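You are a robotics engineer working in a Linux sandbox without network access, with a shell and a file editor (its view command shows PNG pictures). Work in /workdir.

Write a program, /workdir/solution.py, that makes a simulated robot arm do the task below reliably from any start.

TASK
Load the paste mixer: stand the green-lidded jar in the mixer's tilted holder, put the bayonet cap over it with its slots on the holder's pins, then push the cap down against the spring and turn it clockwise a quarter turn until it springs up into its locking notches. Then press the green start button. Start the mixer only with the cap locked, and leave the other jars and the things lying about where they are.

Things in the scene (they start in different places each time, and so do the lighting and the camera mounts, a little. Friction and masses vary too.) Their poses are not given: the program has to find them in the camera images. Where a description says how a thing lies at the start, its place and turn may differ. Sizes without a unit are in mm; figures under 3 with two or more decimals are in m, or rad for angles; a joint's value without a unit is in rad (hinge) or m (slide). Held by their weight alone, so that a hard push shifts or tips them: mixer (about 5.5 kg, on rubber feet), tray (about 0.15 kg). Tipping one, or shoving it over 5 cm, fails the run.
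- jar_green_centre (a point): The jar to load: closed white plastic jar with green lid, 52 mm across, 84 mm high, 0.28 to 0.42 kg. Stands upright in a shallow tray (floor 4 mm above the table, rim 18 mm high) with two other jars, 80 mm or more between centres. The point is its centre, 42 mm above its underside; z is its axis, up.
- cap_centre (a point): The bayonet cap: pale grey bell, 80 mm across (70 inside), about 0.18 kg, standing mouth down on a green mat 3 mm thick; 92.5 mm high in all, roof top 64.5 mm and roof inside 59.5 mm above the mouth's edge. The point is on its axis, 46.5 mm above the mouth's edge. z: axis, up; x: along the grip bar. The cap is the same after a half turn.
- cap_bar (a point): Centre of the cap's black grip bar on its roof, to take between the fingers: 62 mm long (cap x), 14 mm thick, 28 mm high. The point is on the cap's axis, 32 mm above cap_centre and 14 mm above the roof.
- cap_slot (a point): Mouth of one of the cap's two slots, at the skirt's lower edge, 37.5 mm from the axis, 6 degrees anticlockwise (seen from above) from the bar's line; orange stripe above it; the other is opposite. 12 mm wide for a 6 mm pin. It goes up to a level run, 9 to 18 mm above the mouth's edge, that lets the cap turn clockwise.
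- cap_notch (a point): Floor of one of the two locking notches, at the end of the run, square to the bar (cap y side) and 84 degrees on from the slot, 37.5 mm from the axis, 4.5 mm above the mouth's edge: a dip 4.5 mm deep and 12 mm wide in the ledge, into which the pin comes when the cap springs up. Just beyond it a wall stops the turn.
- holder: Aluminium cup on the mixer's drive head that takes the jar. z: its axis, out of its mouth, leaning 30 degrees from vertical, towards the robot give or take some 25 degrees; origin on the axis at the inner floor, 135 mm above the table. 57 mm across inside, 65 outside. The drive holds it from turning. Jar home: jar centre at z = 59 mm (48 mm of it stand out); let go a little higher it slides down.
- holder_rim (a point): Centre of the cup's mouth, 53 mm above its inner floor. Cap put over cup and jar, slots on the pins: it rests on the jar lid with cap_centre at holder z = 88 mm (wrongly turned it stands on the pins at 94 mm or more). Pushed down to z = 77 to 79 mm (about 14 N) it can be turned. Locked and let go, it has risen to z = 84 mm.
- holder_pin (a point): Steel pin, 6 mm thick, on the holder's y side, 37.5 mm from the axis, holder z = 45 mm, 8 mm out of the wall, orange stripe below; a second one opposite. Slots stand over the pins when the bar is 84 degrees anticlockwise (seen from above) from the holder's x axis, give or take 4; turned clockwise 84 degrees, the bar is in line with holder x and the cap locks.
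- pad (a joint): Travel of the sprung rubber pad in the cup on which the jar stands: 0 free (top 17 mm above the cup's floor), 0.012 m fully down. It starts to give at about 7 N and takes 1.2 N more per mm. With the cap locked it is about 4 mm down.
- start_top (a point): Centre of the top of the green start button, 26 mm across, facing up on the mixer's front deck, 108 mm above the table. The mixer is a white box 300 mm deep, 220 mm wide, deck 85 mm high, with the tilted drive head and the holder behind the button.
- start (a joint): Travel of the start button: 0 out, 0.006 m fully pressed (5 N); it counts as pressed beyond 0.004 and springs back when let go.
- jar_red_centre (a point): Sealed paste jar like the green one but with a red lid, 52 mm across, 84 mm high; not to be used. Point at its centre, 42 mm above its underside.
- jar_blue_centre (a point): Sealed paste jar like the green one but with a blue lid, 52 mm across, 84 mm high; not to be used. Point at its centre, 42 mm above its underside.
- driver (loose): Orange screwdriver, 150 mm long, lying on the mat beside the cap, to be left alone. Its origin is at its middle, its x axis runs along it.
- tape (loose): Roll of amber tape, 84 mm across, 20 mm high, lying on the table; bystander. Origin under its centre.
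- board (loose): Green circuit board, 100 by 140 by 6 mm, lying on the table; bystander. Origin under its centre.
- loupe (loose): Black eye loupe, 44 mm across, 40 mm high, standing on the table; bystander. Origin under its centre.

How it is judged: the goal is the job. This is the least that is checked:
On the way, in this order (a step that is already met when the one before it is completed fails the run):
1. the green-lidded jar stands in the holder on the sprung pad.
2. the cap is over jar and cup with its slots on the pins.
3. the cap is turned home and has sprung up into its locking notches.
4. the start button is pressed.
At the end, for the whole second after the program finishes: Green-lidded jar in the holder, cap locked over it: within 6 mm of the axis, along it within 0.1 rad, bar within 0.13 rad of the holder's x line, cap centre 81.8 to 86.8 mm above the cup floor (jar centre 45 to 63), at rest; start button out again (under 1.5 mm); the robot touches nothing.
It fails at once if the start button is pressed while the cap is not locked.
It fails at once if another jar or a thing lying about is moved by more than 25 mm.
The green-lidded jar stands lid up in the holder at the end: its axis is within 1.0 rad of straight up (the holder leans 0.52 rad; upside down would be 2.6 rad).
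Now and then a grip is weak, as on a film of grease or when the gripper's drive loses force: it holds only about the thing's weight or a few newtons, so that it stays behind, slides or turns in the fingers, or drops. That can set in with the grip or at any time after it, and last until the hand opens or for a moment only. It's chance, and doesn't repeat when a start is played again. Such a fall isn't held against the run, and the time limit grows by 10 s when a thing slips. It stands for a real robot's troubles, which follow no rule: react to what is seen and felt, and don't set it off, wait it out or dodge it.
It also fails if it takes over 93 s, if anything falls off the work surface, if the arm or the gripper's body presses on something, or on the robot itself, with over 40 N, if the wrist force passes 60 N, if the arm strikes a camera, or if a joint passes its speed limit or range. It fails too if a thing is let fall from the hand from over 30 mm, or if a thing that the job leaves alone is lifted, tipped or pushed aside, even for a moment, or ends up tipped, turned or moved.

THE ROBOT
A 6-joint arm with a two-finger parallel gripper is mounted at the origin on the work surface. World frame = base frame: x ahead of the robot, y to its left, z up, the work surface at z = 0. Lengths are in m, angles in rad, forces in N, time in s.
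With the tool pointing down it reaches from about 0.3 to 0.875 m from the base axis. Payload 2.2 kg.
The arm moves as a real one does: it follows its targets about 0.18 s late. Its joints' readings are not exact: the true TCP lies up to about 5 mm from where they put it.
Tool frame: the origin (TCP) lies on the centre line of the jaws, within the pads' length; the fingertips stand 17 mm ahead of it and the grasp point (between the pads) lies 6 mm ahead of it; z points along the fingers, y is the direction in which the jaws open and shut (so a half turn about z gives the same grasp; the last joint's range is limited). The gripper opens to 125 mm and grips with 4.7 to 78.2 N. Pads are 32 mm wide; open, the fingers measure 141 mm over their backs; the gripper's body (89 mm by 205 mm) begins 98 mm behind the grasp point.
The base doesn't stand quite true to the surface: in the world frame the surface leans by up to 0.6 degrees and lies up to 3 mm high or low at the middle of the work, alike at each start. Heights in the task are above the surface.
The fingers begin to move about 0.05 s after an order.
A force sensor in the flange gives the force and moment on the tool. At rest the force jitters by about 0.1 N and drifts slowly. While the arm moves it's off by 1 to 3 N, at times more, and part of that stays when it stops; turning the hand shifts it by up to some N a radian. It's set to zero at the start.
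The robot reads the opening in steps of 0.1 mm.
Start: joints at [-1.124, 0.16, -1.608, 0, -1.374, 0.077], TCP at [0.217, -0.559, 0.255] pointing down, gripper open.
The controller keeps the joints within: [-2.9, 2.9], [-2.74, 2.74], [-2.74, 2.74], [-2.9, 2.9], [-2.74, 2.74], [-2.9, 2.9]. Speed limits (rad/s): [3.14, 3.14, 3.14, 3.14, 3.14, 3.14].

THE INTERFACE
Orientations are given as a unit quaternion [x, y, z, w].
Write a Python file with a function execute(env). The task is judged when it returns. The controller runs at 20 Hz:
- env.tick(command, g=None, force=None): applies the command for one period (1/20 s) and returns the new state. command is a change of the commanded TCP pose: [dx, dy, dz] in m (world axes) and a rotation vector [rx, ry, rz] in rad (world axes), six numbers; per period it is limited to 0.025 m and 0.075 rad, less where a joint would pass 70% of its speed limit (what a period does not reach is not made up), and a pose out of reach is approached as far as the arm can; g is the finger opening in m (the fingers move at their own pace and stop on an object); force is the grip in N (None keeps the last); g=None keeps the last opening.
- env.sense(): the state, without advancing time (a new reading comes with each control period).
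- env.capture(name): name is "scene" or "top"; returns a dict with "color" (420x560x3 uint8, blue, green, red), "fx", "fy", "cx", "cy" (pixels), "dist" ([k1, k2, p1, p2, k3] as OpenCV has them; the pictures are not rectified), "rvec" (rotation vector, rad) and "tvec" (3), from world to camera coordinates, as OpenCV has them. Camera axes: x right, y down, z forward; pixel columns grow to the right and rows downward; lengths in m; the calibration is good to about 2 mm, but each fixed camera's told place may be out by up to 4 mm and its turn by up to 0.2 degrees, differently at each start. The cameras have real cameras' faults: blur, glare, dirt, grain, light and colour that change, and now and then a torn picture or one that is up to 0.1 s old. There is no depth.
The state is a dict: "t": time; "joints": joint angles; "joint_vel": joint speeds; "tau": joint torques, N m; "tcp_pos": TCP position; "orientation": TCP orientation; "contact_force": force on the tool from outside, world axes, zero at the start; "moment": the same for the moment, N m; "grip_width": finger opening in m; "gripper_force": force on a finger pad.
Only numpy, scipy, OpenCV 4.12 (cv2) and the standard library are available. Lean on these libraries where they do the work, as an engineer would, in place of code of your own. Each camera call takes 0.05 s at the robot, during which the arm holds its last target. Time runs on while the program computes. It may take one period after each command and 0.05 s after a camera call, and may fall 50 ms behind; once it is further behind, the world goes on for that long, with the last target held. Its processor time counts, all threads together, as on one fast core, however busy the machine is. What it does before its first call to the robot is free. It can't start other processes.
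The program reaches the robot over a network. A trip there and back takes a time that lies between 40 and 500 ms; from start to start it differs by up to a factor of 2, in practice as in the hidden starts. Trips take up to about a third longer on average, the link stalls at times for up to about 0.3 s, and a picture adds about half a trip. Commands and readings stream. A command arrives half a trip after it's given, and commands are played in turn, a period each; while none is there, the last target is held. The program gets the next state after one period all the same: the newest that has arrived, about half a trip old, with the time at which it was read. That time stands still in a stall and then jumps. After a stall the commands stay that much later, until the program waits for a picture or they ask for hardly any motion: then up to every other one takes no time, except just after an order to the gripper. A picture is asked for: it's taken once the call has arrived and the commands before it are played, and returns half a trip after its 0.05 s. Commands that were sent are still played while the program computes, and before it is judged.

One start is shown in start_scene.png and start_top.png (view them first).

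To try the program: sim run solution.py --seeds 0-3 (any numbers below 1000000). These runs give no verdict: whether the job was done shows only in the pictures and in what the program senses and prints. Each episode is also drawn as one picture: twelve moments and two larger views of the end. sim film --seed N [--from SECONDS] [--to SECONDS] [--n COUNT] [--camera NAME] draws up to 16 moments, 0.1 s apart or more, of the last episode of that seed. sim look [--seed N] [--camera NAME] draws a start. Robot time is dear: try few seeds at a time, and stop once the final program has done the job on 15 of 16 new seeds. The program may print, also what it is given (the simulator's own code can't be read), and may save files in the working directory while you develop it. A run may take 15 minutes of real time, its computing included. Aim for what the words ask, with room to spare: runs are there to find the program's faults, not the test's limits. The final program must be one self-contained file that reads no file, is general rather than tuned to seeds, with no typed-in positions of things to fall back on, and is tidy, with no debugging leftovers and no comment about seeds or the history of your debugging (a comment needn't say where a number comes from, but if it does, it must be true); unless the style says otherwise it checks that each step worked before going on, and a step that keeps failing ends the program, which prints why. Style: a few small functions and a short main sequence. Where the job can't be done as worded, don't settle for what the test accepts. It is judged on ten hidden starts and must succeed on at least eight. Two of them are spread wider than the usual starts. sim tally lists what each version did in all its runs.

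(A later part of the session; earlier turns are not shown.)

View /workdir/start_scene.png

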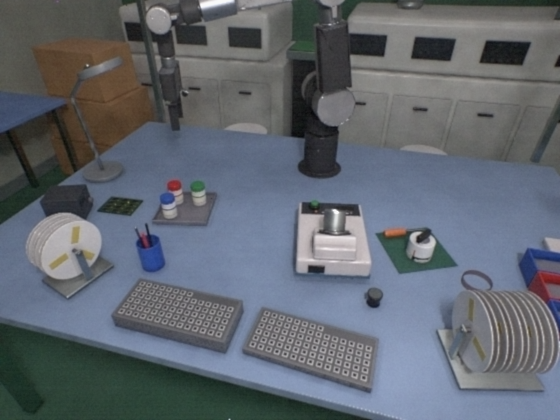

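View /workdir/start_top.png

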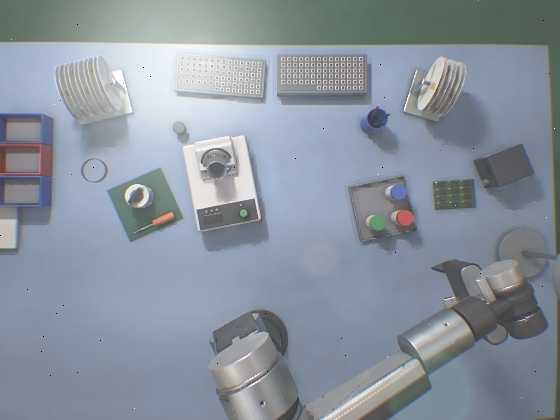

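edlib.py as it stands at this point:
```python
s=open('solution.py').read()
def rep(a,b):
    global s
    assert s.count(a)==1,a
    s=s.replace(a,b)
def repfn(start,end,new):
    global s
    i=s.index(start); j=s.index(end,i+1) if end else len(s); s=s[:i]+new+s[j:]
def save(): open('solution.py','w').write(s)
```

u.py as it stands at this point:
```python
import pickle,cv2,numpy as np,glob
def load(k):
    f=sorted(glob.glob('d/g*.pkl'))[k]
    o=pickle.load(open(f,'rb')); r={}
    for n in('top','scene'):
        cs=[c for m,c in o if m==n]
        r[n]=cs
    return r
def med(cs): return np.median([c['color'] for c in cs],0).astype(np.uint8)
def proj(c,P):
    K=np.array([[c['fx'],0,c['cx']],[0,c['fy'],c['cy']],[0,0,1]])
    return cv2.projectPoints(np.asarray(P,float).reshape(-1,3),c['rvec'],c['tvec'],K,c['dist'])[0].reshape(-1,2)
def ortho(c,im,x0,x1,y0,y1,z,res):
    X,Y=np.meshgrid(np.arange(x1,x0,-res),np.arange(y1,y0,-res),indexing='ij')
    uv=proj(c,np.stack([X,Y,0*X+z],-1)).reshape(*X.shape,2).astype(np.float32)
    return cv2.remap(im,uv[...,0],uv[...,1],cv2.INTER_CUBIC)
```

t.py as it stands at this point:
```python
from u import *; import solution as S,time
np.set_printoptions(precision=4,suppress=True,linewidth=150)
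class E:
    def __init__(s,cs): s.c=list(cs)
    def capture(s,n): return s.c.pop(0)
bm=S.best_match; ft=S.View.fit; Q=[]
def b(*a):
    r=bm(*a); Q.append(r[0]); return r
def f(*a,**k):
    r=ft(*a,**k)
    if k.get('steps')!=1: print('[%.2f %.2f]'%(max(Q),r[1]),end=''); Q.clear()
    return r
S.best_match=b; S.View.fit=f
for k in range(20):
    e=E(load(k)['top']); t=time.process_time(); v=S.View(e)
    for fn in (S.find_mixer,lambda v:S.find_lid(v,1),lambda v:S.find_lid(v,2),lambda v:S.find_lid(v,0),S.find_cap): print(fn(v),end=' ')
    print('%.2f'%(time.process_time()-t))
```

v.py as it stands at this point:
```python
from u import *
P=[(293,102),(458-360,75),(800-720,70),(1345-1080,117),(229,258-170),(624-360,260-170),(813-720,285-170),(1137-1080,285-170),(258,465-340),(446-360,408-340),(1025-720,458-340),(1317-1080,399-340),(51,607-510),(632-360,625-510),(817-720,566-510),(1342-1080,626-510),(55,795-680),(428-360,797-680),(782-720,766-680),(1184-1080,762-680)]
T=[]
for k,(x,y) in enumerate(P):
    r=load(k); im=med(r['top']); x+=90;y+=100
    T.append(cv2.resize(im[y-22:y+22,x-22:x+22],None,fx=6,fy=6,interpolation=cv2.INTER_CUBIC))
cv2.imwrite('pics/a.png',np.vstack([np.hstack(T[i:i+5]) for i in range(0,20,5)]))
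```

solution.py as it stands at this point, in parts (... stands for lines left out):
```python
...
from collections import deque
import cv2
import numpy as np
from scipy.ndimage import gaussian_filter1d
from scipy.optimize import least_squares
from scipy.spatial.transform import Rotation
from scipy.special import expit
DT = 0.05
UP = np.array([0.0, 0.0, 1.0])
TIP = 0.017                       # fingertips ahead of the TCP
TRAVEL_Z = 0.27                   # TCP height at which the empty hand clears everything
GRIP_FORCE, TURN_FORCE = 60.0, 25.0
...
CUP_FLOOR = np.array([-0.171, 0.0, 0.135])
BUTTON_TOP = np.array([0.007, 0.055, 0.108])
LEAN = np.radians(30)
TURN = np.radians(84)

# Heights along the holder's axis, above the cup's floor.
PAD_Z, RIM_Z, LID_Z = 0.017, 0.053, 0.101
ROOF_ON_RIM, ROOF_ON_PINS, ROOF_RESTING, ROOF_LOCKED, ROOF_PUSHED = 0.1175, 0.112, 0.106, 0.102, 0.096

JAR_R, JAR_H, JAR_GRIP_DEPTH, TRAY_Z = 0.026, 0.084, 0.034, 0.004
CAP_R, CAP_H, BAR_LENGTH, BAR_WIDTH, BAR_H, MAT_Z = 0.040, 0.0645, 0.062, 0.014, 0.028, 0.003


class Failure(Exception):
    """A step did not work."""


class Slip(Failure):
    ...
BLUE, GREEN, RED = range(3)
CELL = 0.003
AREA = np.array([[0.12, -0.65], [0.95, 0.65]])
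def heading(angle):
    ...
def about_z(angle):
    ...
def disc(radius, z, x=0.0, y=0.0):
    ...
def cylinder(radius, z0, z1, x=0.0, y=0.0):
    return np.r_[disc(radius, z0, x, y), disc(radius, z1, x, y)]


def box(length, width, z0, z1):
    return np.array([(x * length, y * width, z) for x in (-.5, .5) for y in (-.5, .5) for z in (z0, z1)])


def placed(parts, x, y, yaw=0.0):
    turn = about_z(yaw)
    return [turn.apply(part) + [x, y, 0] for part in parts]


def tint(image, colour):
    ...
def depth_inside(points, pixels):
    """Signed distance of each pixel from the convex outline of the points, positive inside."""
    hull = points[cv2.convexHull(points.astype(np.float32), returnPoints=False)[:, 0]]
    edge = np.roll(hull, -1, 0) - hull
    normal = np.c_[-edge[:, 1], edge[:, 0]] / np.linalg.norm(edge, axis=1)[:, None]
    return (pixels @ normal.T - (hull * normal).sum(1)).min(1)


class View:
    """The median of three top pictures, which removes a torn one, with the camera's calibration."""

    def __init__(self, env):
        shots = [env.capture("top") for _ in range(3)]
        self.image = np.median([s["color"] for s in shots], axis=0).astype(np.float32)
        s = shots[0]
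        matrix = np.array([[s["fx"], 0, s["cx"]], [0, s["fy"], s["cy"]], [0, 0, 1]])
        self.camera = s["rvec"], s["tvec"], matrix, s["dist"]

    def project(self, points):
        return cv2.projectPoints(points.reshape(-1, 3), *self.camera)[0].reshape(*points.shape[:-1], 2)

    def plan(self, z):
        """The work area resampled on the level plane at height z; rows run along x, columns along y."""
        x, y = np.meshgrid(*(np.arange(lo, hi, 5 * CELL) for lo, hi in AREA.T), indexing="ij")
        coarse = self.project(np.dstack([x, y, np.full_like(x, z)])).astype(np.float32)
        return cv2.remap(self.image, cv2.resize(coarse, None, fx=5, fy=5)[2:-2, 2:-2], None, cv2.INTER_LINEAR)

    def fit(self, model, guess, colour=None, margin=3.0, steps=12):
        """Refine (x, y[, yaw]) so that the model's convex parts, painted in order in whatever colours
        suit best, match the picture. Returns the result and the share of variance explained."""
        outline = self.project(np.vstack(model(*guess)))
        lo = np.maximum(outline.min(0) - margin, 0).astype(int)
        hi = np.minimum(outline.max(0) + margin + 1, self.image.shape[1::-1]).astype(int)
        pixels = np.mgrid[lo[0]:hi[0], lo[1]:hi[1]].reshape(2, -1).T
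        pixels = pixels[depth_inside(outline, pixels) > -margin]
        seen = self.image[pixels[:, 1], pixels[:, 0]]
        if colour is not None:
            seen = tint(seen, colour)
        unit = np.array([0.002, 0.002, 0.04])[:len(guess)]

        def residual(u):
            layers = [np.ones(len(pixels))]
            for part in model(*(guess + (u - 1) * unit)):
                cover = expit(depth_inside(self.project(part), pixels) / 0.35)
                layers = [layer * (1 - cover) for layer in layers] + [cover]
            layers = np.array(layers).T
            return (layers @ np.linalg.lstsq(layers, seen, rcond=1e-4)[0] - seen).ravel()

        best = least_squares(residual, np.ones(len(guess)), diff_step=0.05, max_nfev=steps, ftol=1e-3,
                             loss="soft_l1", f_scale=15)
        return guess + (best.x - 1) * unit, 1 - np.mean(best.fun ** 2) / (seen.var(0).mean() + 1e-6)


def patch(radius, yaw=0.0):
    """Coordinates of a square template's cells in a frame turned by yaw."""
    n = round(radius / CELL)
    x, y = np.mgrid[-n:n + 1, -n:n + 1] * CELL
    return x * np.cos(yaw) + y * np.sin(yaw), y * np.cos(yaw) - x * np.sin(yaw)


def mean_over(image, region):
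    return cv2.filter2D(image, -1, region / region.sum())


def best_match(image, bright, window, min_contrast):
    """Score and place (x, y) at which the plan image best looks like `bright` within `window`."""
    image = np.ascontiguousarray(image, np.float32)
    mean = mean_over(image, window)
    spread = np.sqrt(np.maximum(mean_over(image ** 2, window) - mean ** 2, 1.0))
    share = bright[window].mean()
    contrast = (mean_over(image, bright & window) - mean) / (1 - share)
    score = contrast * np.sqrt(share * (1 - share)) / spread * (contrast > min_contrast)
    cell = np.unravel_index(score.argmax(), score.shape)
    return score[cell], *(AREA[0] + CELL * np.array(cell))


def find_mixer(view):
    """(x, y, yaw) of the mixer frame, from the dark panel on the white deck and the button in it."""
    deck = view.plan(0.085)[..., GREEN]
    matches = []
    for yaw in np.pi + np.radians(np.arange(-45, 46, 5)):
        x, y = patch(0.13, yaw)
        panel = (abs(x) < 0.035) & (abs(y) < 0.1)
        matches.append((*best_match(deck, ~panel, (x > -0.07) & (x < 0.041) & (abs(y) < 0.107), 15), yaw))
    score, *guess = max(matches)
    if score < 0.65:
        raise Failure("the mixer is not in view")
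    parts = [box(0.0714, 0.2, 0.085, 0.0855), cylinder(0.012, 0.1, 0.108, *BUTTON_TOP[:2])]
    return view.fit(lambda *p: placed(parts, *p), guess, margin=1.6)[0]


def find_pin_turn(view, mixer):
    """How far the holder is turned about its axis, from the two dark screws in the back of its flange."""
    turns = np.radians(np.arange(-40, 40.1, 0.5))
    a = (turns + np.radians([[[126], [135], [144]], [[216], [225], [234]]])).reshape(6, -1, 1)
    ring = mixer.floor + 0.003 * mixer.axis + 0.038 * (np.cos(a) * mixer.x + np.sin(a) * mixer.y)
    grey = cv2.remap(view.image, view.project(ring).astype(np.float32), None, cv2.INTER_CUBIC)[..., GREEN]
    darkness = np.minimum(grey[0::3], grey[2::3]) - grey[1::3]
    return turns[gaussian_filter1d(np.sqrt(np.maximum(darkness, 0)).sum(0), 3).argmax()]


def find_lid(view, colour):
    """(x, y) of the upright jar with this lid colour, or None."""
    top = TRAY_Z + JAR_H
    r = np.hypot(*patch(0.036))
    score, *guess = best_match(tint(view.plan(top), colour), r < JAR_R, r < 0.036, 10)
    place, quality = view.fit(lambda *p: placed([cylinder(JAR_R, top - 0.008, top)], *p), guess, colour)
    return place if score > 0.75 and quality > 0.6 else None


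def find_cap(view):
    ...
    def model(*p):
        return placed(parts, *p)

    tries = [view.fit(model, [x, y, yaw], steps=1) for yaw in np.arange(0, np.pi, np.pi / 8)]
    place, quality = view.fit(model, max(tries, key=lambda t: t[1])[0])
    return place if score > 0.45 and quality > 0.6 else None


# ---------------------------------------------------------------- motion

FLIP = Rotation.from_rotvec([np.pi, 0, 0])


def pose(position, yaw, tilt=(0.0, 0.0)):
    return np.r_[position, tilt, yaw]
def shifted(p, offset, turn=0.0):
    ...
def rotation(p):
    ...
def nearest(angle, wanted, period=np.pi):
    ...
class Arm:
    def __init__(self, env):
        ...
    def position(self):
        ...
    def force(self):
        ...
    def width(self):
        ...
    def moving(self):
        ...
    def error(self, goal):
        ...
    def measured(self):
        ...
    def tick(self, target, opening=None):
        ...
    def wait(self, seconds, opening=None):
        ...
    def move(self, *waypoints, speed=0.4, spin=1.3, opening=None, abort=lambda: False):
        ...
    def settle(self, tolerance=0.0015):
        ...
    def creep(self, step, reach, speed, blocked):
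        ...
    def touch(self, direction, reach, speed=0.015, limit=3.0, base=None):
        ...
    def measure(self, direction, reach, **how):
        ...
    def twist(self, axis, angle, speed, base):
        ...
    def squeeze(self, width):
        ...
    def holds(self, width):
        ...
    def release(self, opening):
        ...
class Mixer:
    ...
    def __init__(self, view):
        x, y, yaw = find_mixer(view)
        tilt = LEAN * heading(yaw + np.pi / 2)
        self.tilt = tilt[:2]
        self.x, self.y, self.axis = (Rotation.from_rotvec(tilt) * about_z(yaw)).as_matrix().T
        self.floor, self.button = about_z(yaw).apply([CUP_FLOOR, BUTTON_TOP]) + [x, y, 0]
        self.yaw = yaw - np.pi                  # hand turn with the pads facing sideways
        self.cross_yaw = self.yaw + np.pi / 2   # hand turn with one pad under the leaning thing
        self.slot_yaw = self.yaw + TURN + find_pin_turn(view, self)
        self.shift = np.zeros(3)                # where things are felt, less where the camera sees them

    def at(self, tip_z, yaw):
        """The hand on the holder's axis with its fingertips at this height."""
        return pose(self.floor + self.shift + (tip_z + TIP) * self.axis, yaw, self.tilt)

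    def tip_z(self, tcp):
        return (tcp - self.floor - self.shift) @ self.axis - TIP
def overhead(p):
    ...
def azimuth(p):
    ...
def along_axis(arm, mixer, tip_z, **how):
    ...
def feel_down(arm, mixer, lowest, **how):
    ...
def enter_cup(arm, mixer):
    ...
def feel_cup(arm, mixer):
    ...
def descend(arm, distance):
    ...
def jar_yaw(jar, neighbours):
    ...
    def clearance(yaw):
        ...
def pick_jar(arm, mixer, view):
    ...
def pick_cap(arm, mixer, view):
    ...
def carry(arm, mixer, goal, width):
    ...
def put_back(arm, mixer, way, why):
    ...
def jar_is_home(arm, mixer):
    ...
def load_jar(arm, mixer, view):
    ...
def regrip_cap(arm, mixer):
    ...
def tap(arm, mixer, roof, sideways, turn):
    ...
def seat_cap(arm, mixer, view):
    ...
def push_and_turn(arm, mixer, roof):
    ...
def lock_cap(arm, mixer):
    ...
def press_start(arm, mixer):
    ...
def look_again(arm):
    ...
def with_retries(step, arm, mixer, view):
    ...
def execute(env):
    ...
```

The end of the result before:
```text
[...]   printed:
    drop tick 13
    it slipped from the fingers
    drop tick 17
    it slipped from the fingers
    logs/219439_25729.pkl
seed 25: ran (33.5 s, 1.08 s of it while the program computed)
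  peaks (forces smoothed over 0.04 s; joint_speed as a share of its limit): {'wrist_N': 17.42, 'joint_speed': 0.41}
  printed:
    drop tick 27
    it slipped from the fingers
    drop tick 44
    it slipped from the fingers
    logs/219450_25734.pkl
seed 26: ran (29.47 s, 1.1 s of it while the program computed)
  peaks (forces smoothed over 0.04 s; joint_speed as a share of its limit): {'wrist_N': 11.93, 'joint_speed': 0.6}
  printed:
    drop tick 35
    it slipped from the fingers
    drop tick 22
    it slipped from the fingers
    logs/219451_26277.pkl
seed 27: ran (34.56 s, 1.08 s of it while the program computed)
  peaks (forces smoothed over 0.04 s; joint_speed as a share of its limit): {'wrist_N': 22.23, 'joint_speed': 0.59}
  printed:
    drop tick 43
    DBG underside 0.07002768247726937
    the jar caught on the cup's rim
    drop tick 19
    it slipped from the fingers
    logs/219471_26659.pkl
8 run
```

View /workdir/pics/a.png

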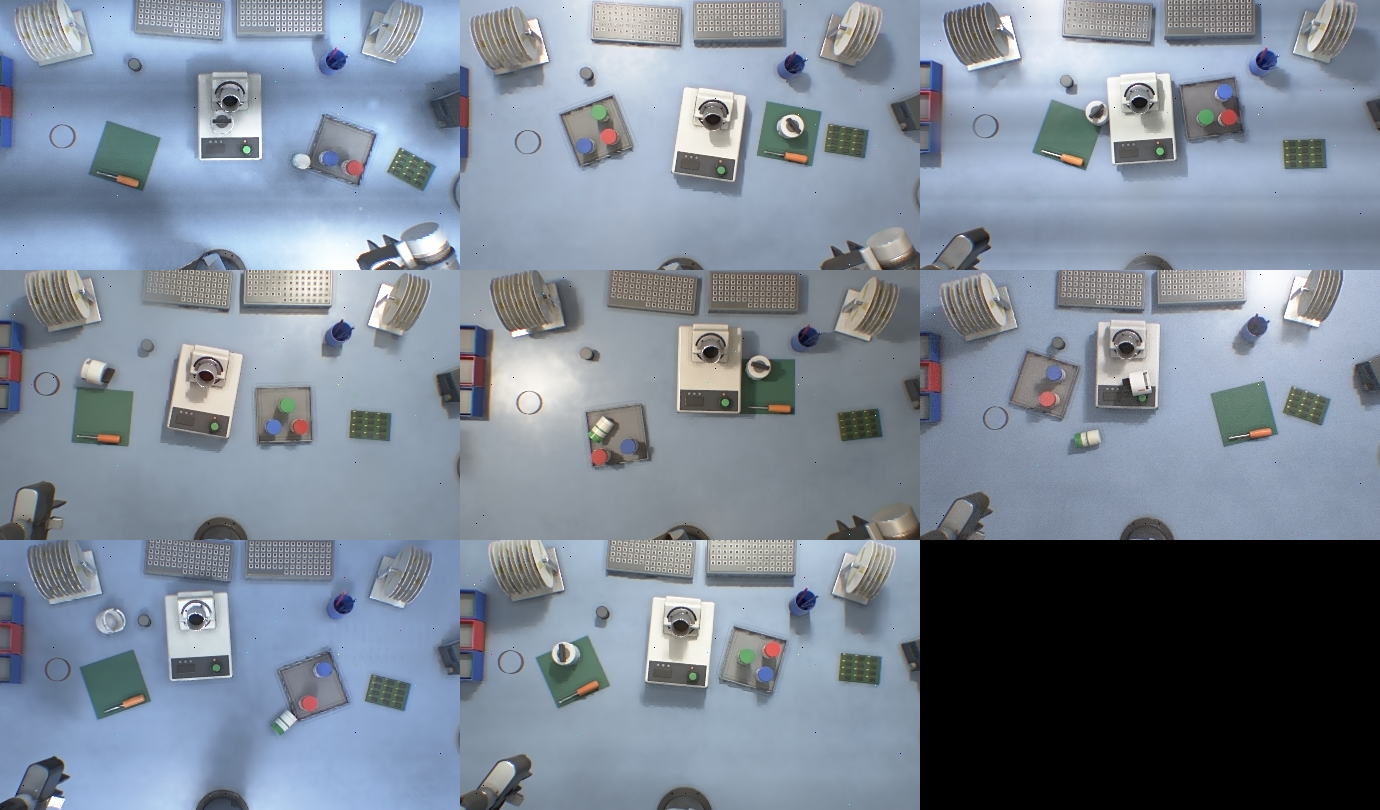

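```bash
cd /workdir; cp o.txt drops.txt; cat > fk.py <<'E'
import pickle,glob,numpy as np
from scipy.spatial.transform import Rotation as R
from scipy.optimize import least_squares
def fk(q,p):
    q=np.atleast_2d(q); r=lambda a,v:R.from_rotvec(np.outer(v,np.eye(3)['xyz'.index(a)]))
    A=r('z',q[:,0]); P=A.apply([p[0],p[1],p[2]])
    A=A*r('y',q[:,1]); P=P+A.apply([p[3],0,p[4]])
    A=A*r('y',-q[:,2]); P=P+A.apply([p[5],0,p[6]])
    A=A*r('z',S4*q[:,3]); P=P+A.apply([p[7],p[8],0]); W=P
    A=A*r('y',-q[:,4]); P=P+A.apply([p[9],0,p[10]])
    A=A*r('z',q[:,5])*R.from_rotvec([0,0,np.pi])
    return P,A,W
S4=1
if __name__=='__main__':
    L=[s for f in sorted(glob.glob('logs/*'))[-12:] for s in pickle.load(open(f,'rb'))['L'][::20]]
    q=np.array([s['joints'] for s in L]);P=np.array([s['tcp_pos'] for s in L]);Q=R.from_quat([s['orientation'] for s in L])
    for S4 in (1,-1):
        r=least_squares(lambda p:(fk(q,p)[0]-P).ravel(),np.zeros(11)+.1); print(S4,r.x.round(4),abs(r.fun).max(),(fk(q,r.x)[1].inv()*Q).magnitude().max()); 
        if S4==1: np.save('fk.npy',r.x)
    print(q.min(0),q.max(0))
E
python3 fk.py
cat > ed.py <<'E'
from edlib import *
repfn('class View:','    def fit(','''class View:
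    """The median of three top pictures, which removes a torn one, with the camera's calibration."""

    def __init__(self, env):
        shots = [env.capture("top") for _ in range(3)]
        self.image = np.median([s["color"] for s in shots], axis=0).astype(np.float32)
        s = shots[0]
        matrix = np.array([[s["fx"], 0, s["cx"]], [0, s["fy"], s["cy"]], [0, 0, 1]])
        self.camera = s["rvec"], s["tvec"], matrix, s["dist"]
        self.eye = -Rotation.from_rotvec(s["rvec"]).inv().apply(s["tvec"])

    def project(self, points):
        return cv2.projectPoints(points.reshape(-1, 3), *self.camera)[0].reshape(*points.shape[:-1], 2)

    def raised(self, point, height):
        """The point that is seen in the same place, but lies higher by `height`."""
        return point + (self.eye - point) * height / (self.eye[2] - point[2])

    def plan(self, z):
        """The work area resampled on the level plane at height z; rows run along x, columns along y."""
        x, y = np.meshgrid(*(np.arange(lo, hi, 5 * CELL) for lo, hi in AREA.T), indexing="ij")
        coarse = self.project(np.dstack([x, y, np.full_like(x, z)])).astype(np.float32)
        return cv2.remap(self.image, cv2.resize(coarse, None, fx=5, fy=5)[2:-2, 2:-2], None, cv2.INTER_LINEAR)

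''')
repfn('def placed','def tint','''def placed(parts, z=0.0):
    """A model for `View.fit`: the parts standing at height z, as a function of (x, y[, yaw])."""
    return lambda x, y, yaw=0.0: [about_z(yaw).apply(part) + [x, y, z] for part in parts]


''')
repfn('def mean_over','def find_pin_turn','''def mean_over(image, region):
    return cv2.filter2D(image, -1, (region / region.sum()).astype(np.float32))


def best_match(image, templates, allowed=True):
    """(score, x, y, yaw) at which the plan image correlates best with one of the templates, which are
    given as (yaw, bright cells, window)."""
    image = np.ascontiguousarray(image, np.float32)
    matches = []
    for yaw, bright, window in templates:
        mean = mean_over(image, window)
        spread = np.sqrt(np.maximum(mean_over(image ** 2, window) - mean ** 2, 1.0))
        share = bright[window].mean()
        contrast = (mean_over(image, bright & window) - mean) / (1 - share)
        score = contrast * np.sqrt(share * (1 - share)) / spread * (contrast > 10) * allowed
        cell = np.unravel_index(score.argmax(), score.shape)
        matches.append((score[cell], *(AREA[0] + CELL * np.array(cell)), yaw))
    return max(matches)


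def ring_template(inner, outer, window):
    r = np.hypot(*patch(window))
    return [(0.0, (r >= inner) & (r < outer), r < window)]


def find_mixer(view):
    """(x, y, yaw) of the mixer frame, from the dark panel on the white deck and the button in it."""
    templates = []
    for yaw in np.pi + np.radians(np.arange(-42, 43, 6)):
        x, y = patch(0.13, yaw)
        templates.append((yaw, (abs(x) > 0.035) | (abs(y) > 0.1), (x > -0.07) & (x < 0.041) & (abs(y) < 0.107)))
    score, *guess = best_match(view.plan(DECK_Z)[..., GREEN], templates)
    if score < 0.6:
        raise Failure("the mixer is not in view")
    parts = [box(0.0714, 0.2, DECK_Z, DECK_Z + 0.0005), cylinder(0.012, 0.1, BUTTON_TOP[2], *BUTTON_TOP[:2])]
    return view.fit(placed(parts), guess, margin=1.6)[0]


''')
repfn('def find_lid','# ---------------------------------------------------------------- motion','''def foothold(view, mixer, seen, height):
    """(x, y, z) under a thing that was seen at `seen`, supposing that point `height` above the table:
    it is really higher if it is on the mixer's deck."""
    higher = view.raised(np.r_[seen, height], DECK_Z)
    return np.r_[higher[:2], DECK_Z] if mixer.covers(higher) else np.r_[seen, FLOOR_Z]


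def find_jar(view, mixer, colour):
    """(x, y, z) of the underside of the upright jar with this lid colour, or None."""
    height = FLOOR_Z + JAR_H
    score, x, y, _ = best_match(tint(view.plan(height), colour), ring_template(0, JAR_R, 0.036))
    x, y, z = foothold(view, mixer, [x, y], height)
    place, quality = view.fit(placed([cylinder(JAR_R, JAR_H - 0.008, JAR_H)], z), [x, y], colour)
    return np.r_[place, z] if score > 0.75 and quality > 0.75 else None


def find_cap(view, mixer):
    """(x, y, z) of the upright cap's mouth and the yaw of its bar, or None."""
    height = FLOOR_Z + CAP_H
    score, x, y, _ = best_match(view.plan(height)[..., RED], ring_template(0.021, CAP_R, 0.05))
    x, y, z = foothold(view, mixer, [x, y], height)
    model = placed([cylinder(CAP_R, 0, CAP_H), disc(CAP_R, CAP_H), disc(0.022, CAP_H),
                    box(BAR_LENGTH, BAR_WIDTH, CAP_H, CAP_H + BAR_H)], z)
    tries = [view.fit(model, [x, y, yaw], steps=1) for yaw in np.arange(0, np.pi, np.pi / 8)]
    (x, y, yaw), quality = view.fit(model, max(tries, key=lambda t: t[1])[0])
    return np.array([x, y, z, yaw]) if score > 0.45 and quality > 0.6 else None


def find_lying(view, mixer, radius, length, top):
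    """(x, y, z) of the middle of a white cylinder that lies where none was at the start, and the yaw towards
    its `top` (a lid or a bar, given as radius and length), or None."""
    now, before = view.plan(radius), mixer.first_view.plan(radius)
    change = now - before
    change = abs(change - cv2.blur(change, (61, 61))).max(2)
    is_new = mean_over((change > 20).astype(np.float32), np.hypot(*patch(radius)) < radius) > 0.4
    templates = []
    for yaw in np.radians(np.arange(0, 180, 15)):
        x, y = patch(0.07, yaw)
        outside = np.maximum(abs(x) - length / 2, abs(y) - radius)
        templates.append((yaw, outside < 0, outside < 0.009))
    score, x, y, _ = best_match(now[..., RED], templates, is_new)
    x, y, z = foothold(view, mixer, [x, y], radius)
    parts = [cylinder(radius, -length / 2, length / 2), cylinder(top[0], length / 2, length / 2 + top[1])]
    model = placed([part[:, ::-1] for part in parts], z + radius)
    tries = [view.fit(model, [x, y, yaw], steps=1, margin=5) for yaw in np.radians(np.arange(0, 360, 20))]
    (x, y, yaw), quality = view.fit(model, max(tries, key=lambda t: t[1])[0])
    return np.array([x, y, z + radius, yaw]) if score > 0.4 and quality > 0.4 else None


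''')
rep("JAR_R, JAR_H, JAR_GRIP_DEPTH, TRAY_Z = 0.026, 0.084, 0.034, 0.004","FLOOR_Z, DECK_Z = 0.003, 0.085    # tray floor or mat; the mixer's deck\nJAR_R, JAR_H, LID_H, JAR_GRIP_DEPTH = 0.026, 0.084, 0.018, 0.034")
rep("BAR_H, MAT_Z = 0.040, 0.0645, 0.062, 0.014, 0.028, 0.003","BAR_H = 0.040, 0.0645, 0.062, 0.014, 0.028")
rep('''        x, y, yaw = find_mixer(view)
''','''        self.first_view = view
        x, y, yaw = find_mixer(view)
''')
rep('''    def at(self''','''    def covers(self, point):
        x, y, _ = about_z(self.yaw).inv().apply(self.floor - point) + CUP_FLOOR
        return -0.257 < x < 0.043 and abs(y) < 0.11

    def at(self''')
save()
E
python3 ed.py
cat > t2.py <<'E'
import pickle,re,cv2,numpy as np,sys,time, solution as S
np.set_printoptions(precision=3,suppress=True,linewidth=150)
class E:
    def __init__(s,cs): s.c=list(cs)
    def capture(s,n): return s.c.pop(0)
bm=S.best_match; ft=S.View.fit; Q=[]; last=[None]
def b(*a):
    r=bm(*a); Q.append(r[0]); return r
def f(v,m,*a,**k):
    r=ft(v,m,*a,**k)
    if k.get('steps')!=1: print('[%.2f %.2f]'%(max(Q or [0]),r[1]),end=''); Q.clear(); last[0]=m(*r[0])
    return r
S.best_match=b; S.View.fit=f
T=[]
for fn in re.findall(r'logs/\S+',open('drops.txt').read()):
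    C=pickle.load(open(fn,'rb'))['C']; e=E([c for n,t,c in C if n=='top'])
    v0=S.View(e); m=S.Mixer(v0); v1=S.View(e); v2=S.View(e); print()
    def show(v,ok):
        c=v.project(np.vstack(last[0])).mean(0).astype(int); im=np.pad(v.image,((30,30),(30,30),(0,0)))[c[1]:c[1]+60,c[0]:c[0]+60].astype(np.uint8); im=cv2.resize(im,None,fx=3,fy=3,interpolation=cv2.INTER_CUBIC)
        for p in last[0]: cv2.polylines(im,[cv2.convexHull(((v.project(p)-c+30.5)*3).astype(np.int32))],True,(0,0,255) if ok is None else (0,255,255),1)
        T.append(im); print(ok,end=' ')
    show(v1,S.find_jar(v1,m,1)); t=time.process_time(); show(v1,S.find_lying(v1,m,S.JAR_R,S.JAR_H-S.LID_H,(S.JAR_R,S.LID_H))); print('%.1f'%(time.process_time()-t))
    show(v2,S.find_cap(v2,m)); show(v2,S.find_lying(v2,m,S.CAP_R,S.CAP_H,(.02,S.BAR_H))); print()
while len(T)%8: T.append(0*T[0])
cv2.imwrite('pics/a.png',np.vstack([np.hstack(T[i:i+8]) for i in range(0,len(T),8)]))
E
OMP_NUM_THREADS=1 OPENBLAS_NUM_THREADS=1 python3 t2.py
```

View /workdir/pics/a.png

```text
1 [-0.      0.0159  0.3396 -0.      0.4041 -0.      0.5444  0.     -0.0618
 -0.      0.3764] 4.440892098500626e-16 6.336182872752899e-16
-1 [ 0.0173 -0.2087  0.3281  0.0064  0.4004  0.4913  0.5401 -0.4921  0.1633
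  0.0188  0.3616] 0.03904334909311169 0.904023710635387
[-1.12431495 -0.59565616 -2.26543058 -0.45201186 -1.54867271 -2.33995285] [ 1.290915    0.53392475 -1.43519851  0.15876695 -0.56028342  2.25444727]
[0.94 0.89]
[0.44 0.22]None [0.75 0.66][ 0.411 -0.302  0.029  4.886] 1.9
[0.39 0.46]None [0.68 0.58][ 0.802 -0.291  0.043  3.225] 
[0.87 0.68]
[0.91 0.95][0.613 0.271 0.003] [0.51 0.58][0.156 0.646 0.029 4.78 ] 1.8
[0.74 0.88][ 0.556 -0.389  0.003  0.649] [0.56 0.50][ 0.112 -0.666  0.043  3.763] 
[0.86 0.81]
[0.90 0.95][ 0.573 -0.201  0.003] [0.45 0.56][ 0.112 -0.641  0.029  1.858] 1.9
[0.52 0.45]None [0.58 0.48][0.151 0.62  0.043 5.328] 
[0.86 0.74]
[0.90 0.95][ 0.503 -0.225  0.003] [0.60 0.34]None 1.8
[0.35 0.68]None [0.74 0.64][0.621 0.467 0.043 2.87 ] 
[0.93 0.86]
[0.54 0.35]None [0.75 0.51][0.433 0.314 0.029 3.136] 1.8
[0.77 0.86][ 0.657 -0.236  0.003  1.299] [0.58 0.39]None 
[0.85 0.63]
[0.57 0.38]None [0.74 0.60][0.399 0.196 0.029 1.826] 1.8
[0.41 0.39]None [0.70 0.36]None 
[0.94 0.89]
[-0.00 1.00]None [0.79 0.70][ 0.345 -0.222  0.029  5.524] 1.8
[0.43 0.55]None [0.61 0.53][ 0.335 -0.232  0.043  5.53 ] 
[0.88 0.84]
[0.89 0.93][ 0.571 -0.209  0.003] [0.64 0.43][ 0.136 -0.649  0.029  3.562] 1.8
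[0.64 0.74][0.569 0.425 0.003 0.078] [0.59 0.43][0.154 0.629 0.043 3.037]
```

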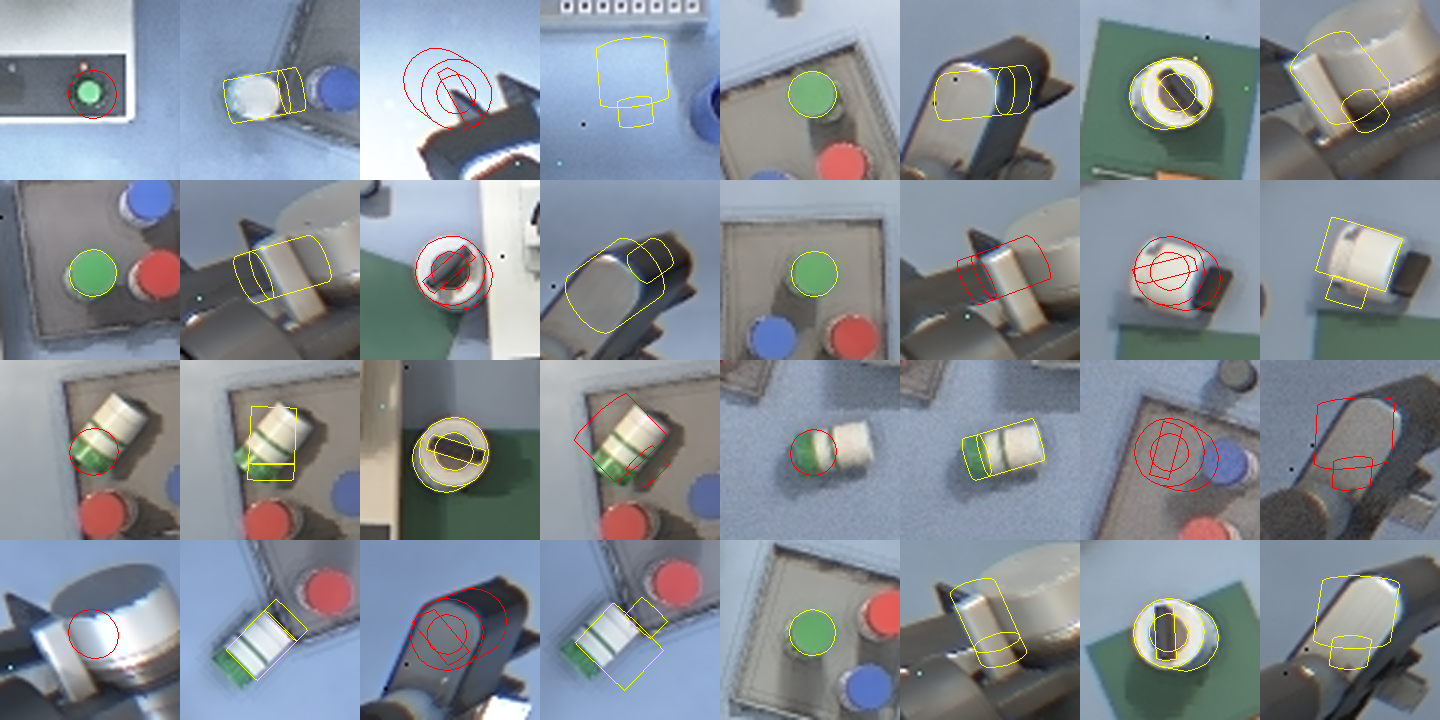

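```bash
cd /workdir; cat > ed.py <<'E'
from edlib import *
repfn('def best_match','def find_pin_turn','''def correlation(image, bright, window):
    """How well the plan image around each cell looks like `bright` within `window`, from 0 to 1."""
    image = np.ascontiguousarray(image, np.float32)
    mean = mean_over(image, window)
    spread = np.sqrt(np.maximum(mean_over(image ** 2, window) - mean ** 2, 1.0))
    share = bright[window].mean()
    contrast = (mean_over(image, bright & window) - mean) / (1 - share)
    return contrast * np.sqrt(share * (1 - share)) / spread * (contrast > 10)


def peak(scores):
    """(score, x, y) of the best cell."""
    cell = np.unravel_index(scores.argmax(), scores.shape)
    return scores[cell], *(AREA[0] + CELL * np.array(cell))


def find_mixer(view):
    """(x, y, yaw) of the mixer frame, from the dark panel on the white deck and the button in it."""
    deck = view.plan(DECK_Z)[..., GREEN]

    def match(yaw):
        x, y = patch(0.13, yaw)
        window = (x > -0.07) & (x < 0.041) & (abs(y) < 0.107)
        return *peak(correlation(deck, (abs(x) > 0.035) | (abs(y) > 0.1), window)), yaw

    rough = max(map(match, np.pi + np.radians(np.arange(-42, 43, 7))))
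    score, *guess = max(rough, *map(match, rough[3] + np.radians([-2.3, 2.3])))
    if score < 0.6:
        raise Failure("the mixer is not in view")
    parts = [box(0.0714, 0.2, DECK_Z, DECK_Z + 0.0005), cylinder(0.012, 0.1, BUTTON_TOP[2], *BUTTON_TOP[:2])]
    return view.fit(placed(parts), guess, margin=1.6)[0]


''')
repfn('def find_jar','# ---------------------------------------------------------------- motion','''def newly_covered(view, mixer, height):
    """The plan cells around which the picture differs from the first one."""
    change = view.plan(height) - mixer.first_view.plan(height)
    change = abs(change - cv2.blur(change, (61, 61))).max(2)
    return mean_over((change > 20).astype(np.float32), np.hypot(*patch(JAR_R)) < JAR_R) > 0.3


def find_jar(view, mixer, colour):
    """(x, y, z) of the underside of the upright jar with this lid colour, or None."""
    height = FLOOR_Z + JAR_H
    r = np.hypot(*patch(0.036))
    score, *seen = peak(correlation(tint(view.plan(height), colour), r < JAR_R, r < 0.036))
    x, y, z = foothold(view, mixer, seen, height)
    place, quality = view.fit(placed([cylinder(JAR_R, JAR_H - 0.008, JAR_H)], z), [x, y], colour)
    return np.r_[place, z] if score > 0.72 and quality > 0.7 else None


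def find_cap(view, mixer):
    """(x, y, z) of the upright cap's mouth and the yaw of its bar, or None."""
    height = FLOOR_Z + CAP_H
    roof, r = view.plan(height)[..., RED], np.hypot(*patch(0.05))
    pale = (r > 0.021) & (r < CAP_R)
    matches = [peak(correlation(roof, pale, r < 0.05))]
    if view is not mixer.first_view:    # it may have fallen on the white deck, where its outline is lost
        matches.append(peak(correlation(roof, pale, r < CAP_R) * newly_covered(view, mixer, height)))
    parts = [cylinder(CAP_R, 0, CAP_H), disc(CAP_R, CAP_H), disc(0.022, CAP_H),
             box(BAR_LENGTH, BAR_WIDTH, CAP_H, CAP_H + BAR_H)]
    for score, *seen in matches:
        x, y, z = foothold(view, mixer, seen, height)
        tries = [view.fit(placed(parts, z), [x, y, yaw], margin=1, steps=1) for yaw in np.arange(8) * np.pi / 8]
        (x, y, yaw), quality = view.fit(placed(parts, z), max(tries, key=lambda t: t[1])[0], margin=1)
        if score > 0.45 and quality > 0.55:
            return np.array([x, y, z, yaw])
    return None


def find_lying(view, mixer, radius, length, top_radius, top_length, colour=None):
    """(x, y, z) of the middle of a fallen white cylinder and the yaw towards its top, or None.
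    The top is a lid of the given colour, or else black."""
    plan, new = view.plan(radius), newly_covered(view, mixer, radius)
    mark = -plan[..., RED] if colour is None else tint(plan, colour)

    def match(yaw):
        x, y = patch(0.07, yaw)
        outside = np.maximum(abs(x) - length / 2, abs(y) - radius)
        top = (x > length / 2) & (x < length / 2 + top_length) & (abs(y) < top_radius)
        body = correlation(plan[..., RED], outside < 0, (outside < 0.009) | top)
        return *peak(new * body * correlation(mark, top, (outside < 0) | top)), yaw

    score, *seen, yaw = max(map(match, np.radians(np.arange(0, 360, 15))))
    x, y, z = foothold(view, mixer, seen, radius)
    parts = [cylinder(radius, -length / 2, length / 2), cylinder(top_radius, length / 2, length / 2 + top_length)]
    model = placed([part[:, ::-1] for part in parts], z + radius)
    (x, y, yaw), quality = view.fit(model, [x, y, yaw], backdrop=mixer.first_view.image)
    return np.array([x, y, z + radius, yaw]) if score > 0.3 and quality > 0.4 else None


''')
rep("colour=None, margin=3.0, steps=12):","colour=None, margin=3.0, steps=12, backdrop=None):")
rep('''            layers = np.array(layers).T
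''','''            if backdrop is not None:
                layers += list(layers[0] * backdrop[pixels[:, 1], pixels[:, 0]].T / 255)
            layers = np.array(layers).T
''')
save()
E
python3 ed.py
sed -i 's/bm=S.best_match/bm=S.peak/; s/S.best_match=b/S.peak=b/; s/(S.JAR_R,S.LID_H)))/S.JAR_R,S.LID_H,1))/; s/(.02,S.BAR_H))/.015,S.BAR_H)/' t2.py
sed -i 's/^T=\[\]/T=[]\nnc=S.newly_covered\ndef nc2(*a):\n    r=nc(*a); r[:45,:60]=0; r[:45,-60:]=0; return r\nS.newly_covered=nc2/' t2.py
OMP_NUM_THREADS=1 OPENBLAS_NUM_THREADS=1 python3 t2.py
cat > t.py <<'E'
from u import *; import solution as S,time
np.set_printoptions(precision=4,suppress=True,linewidth=150)
class E:
    def __init__(s,cs): s.c=list(cs)
    def capture(s,n): return s.c.pop(0)
bm=S.peak; ft=S.View.fit; Q=[]
def b(*a):
    r=bm(*a); Q.append(r[0]); return r
def f(*a,**k):
    r=ft(*a,**k)
    if k.get('steps')!=1: print('[%.2f %.2f]'%(max(Q),r[1]),r[0],end=' '); Q.clear()
    return r
S.peak=b; S.View.fit=f
for k in range(20):
    e=E(load(k)['top']); t=time.process_time(); v=S.View(e); m=S.Mixer(v); S.find_jar(v,m,1); S.find_cap(v,m)
    print('%.1f %.2f'%(np.degrees(m.slot_yaw-m.yaw-S.TURN),time.process_time()-t))
E
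OMP_NUM_THREADS=1 OPENBLAS_NUM_THREADS=1 python3 t.py
```

View /workdir/pics/a.png

```text
[0.94 0.89]
[0.44 0.22]None [0.50 0.91][ 0.432 -0.6    0.029  4.293] 6.4
[0.76 0.72][0.00 0.54]None [0.60 0.86][ 0.807 -0.299  0.043  4.778] 
[0.91 0.74]
[0.91 0.95][0.613 0.271 0.003] [0.00 0.51]None 5.8
[0.75 0.88][ 0.555 -0.389  0.003  0.649] [0.21 0.29]None 
[0.90 0.83]
[0.90 0.95][ 0.573 -0.201  0.003] [0.38 0.69][ 0.633 -0.196  0.029  3.31 ] 4.8
[0.71 0.61][0.595 0.17  0.003 2.291] [0.39 0.74][0.638 0.197 0.043 3.789] 
[0.90 0.79]
[0.90 0.95][ 0.503 -0.225  0.003] [0.00 0.35]None 4.8
[0.60 0.71][0.00 0.72][0.594 0.396 0.003 2.721] [0.61 0.71][0.619 0.453 0.043 4.364] 
[0.93 0.86]
[0.54 0.35]None [0.69 0.61][0.433 0.314 0.029 2.56 ] 4.8
[0.77 0.92][ 0.657 -0.236  0.003  1.299] [0.55 0.78][0.438 0.206 0.043 3.254] 
[0.88 0.84]
[0.57 0.38]None [0.67 0.63][0.402 0.196 0.029 1.722] 4.9
[0.53 0.48][0.00 0.38]None [0.48 0.53][0.571 0.407 0.043 4.67 ] 
[0.95 0.89]
[-0.00 1.00]None [0.65 0.69][ 0.344 -0.22   0.029  2.304] 4.9
[0.50 0.69][0.00 0.36]None [0.49 0.79][ 0.474 -0.363  0.043  0.323] 
[0.90 0.85]
[0.89 0.93][ 0.571 -0.209  0.003] [-0.00 0.20]None 4.9
[0.69 0.80][0.569 0.425 0.003 0.08 ] [0.33 0.86][0.439 0.515 0.043 5.126] 
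[0.91 0.78] [ 0.4448 -0.0106  2.9457] [0.89 0.94] [0.5628 0.2051] [0.60 0.76] [ 0.4949 -0.4245  0.3875] 13.5 1.95
[0.94 0.92] [0.4821 0.0095 3.3198] [0.90 0.95] [ 0.4703 -0.1997] [0.75 0.82] [0.5946 0.27   1.4217] -9.0 1.97
[0.93 0.90] [0.4725 0.1132 2.9766] [0.90 0.94] [ 0.5535 -0.2451] [0.72 0.75] [0.6031 0.3233 2.2667] 4.0 1.96
[0.92 0.81] [ 0.455  -0.0033  3.1721] [0.89 0.94] [0.3704 0.3358] [0.66 0.76] [ 0.4301 -0.3014 -0.1296] -19.0 1.95
[0.93 0.85] [0.4629 0.011  3.0533] [0.89 0.94] [0.5264 0.3363] [0.74 0.81] [ 0.5287 -0.2002  0.8429] -21.5 1.93
[0.92 0.89] [ 0.5465 -0.0209  2.9696] [0.89 0.94] [0.5544 0.2736] [0.77 0.87] [ 0.5388 -0.3068  2.9206] 3.0 1.95
[0.93 0.87] [ 0.4947 -0.0015  3.0945] [0.90 0.95] [ 0.5383 -0.2315] [0.76 0.85] [0.4506 0.2659 0.3898] 21.5 1.94
[0.90 0.76] [0.4921 0.1602 3.0327] [0.90 0.95] [ 0.5037 -0.4453] [0.75 0.87] [0.4376 0.4141 0.1483] -11.0 1.95
[0.94 0.92] [ 0.5489 -0.032   3.2538] [0.90 0.95] [0.5165 0.3127] [0.79 0.89] [ 0.4159 -0.3166  0.1778] 16.5 2.00
[0.90 0.78] [ 0.5502 -0.0166  3.2507] [0.91 0.96] [ 0.4483 -0.26  ] [0.71 0.78] [0.6223 0.3039 2.6626] 9.5 2.01
[0.91 0.82] [ 0.4356 -0.0796  2.9551] [0.90 0.95] [0.5695 0.2538] [0.76 0.87] [ 0.435  -0.4489  2.6717] -15.0 1.99
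[0.95 0.90] [0.4954 0.0758 2.9979] [0.89 0.94] [0.4846 0.4864] [0.78 0.91] [ 0.6237 -0.2359  2.2371] -0.5 2.00
[0.93 0.90] [0.4942 0.0444 3.011 ] [0.89 0.95] [ 0.465  -0.1869] [0.67 0.85] [0.5077 0.4191 1.1358] -8.0 1.99
[0.92 0.81] [0.463  0.0568 3.0445] [0.88 0.89] [0.522  0.3624] [0.74 0.88] [ 0.4383 -0.3455  1.9633] -20.0 1.97
[0.90 0.82] [ 0.4941 -0.0337  3.2859] [0.89 0.94] [ 0.4683 -0.4397] [0.74 0.76] [0.6228 0.2621 1.3981] 6.5 1.99
[0.91 0.79] [ 0.4555 -0.0075  2.9586] [0.91 0.94] [0.6039 0.3168] [0.81 0.90] [ 0.4389 -0.294   2.0522] 3.5 1.99
[0.93 0.90] [ 0.4431 -0.0131  3.0773] [0.89 0.93] [ 0.4907 -0.3395] [0.64 0.88] [0.4823 0.4246 2.1907] 5.0 1.99
[0.93 0.92] [0.5146 0.0218 3.0884] [0.90 0.95] [ 0.4143 -0.2168] [0.73 0.80] [0.4167 0.3798 2.7573] -14.0 1.98
[0.91 0.81] [0.4844 0.0858 2.9737] [0.91 0.96] [ 0.4741 -0.3969] [0.64 0.85] [0.5161 0.4087 0.0048] 21.0 1.98
[0.93 0.84] [ 0.5196 -0.0549  2.9677] [0.87 0.90] [ 0.5503 -0.4533] [0.69 0.83] [0.5695 0.2342 2.7202] -8.5 1.97
```

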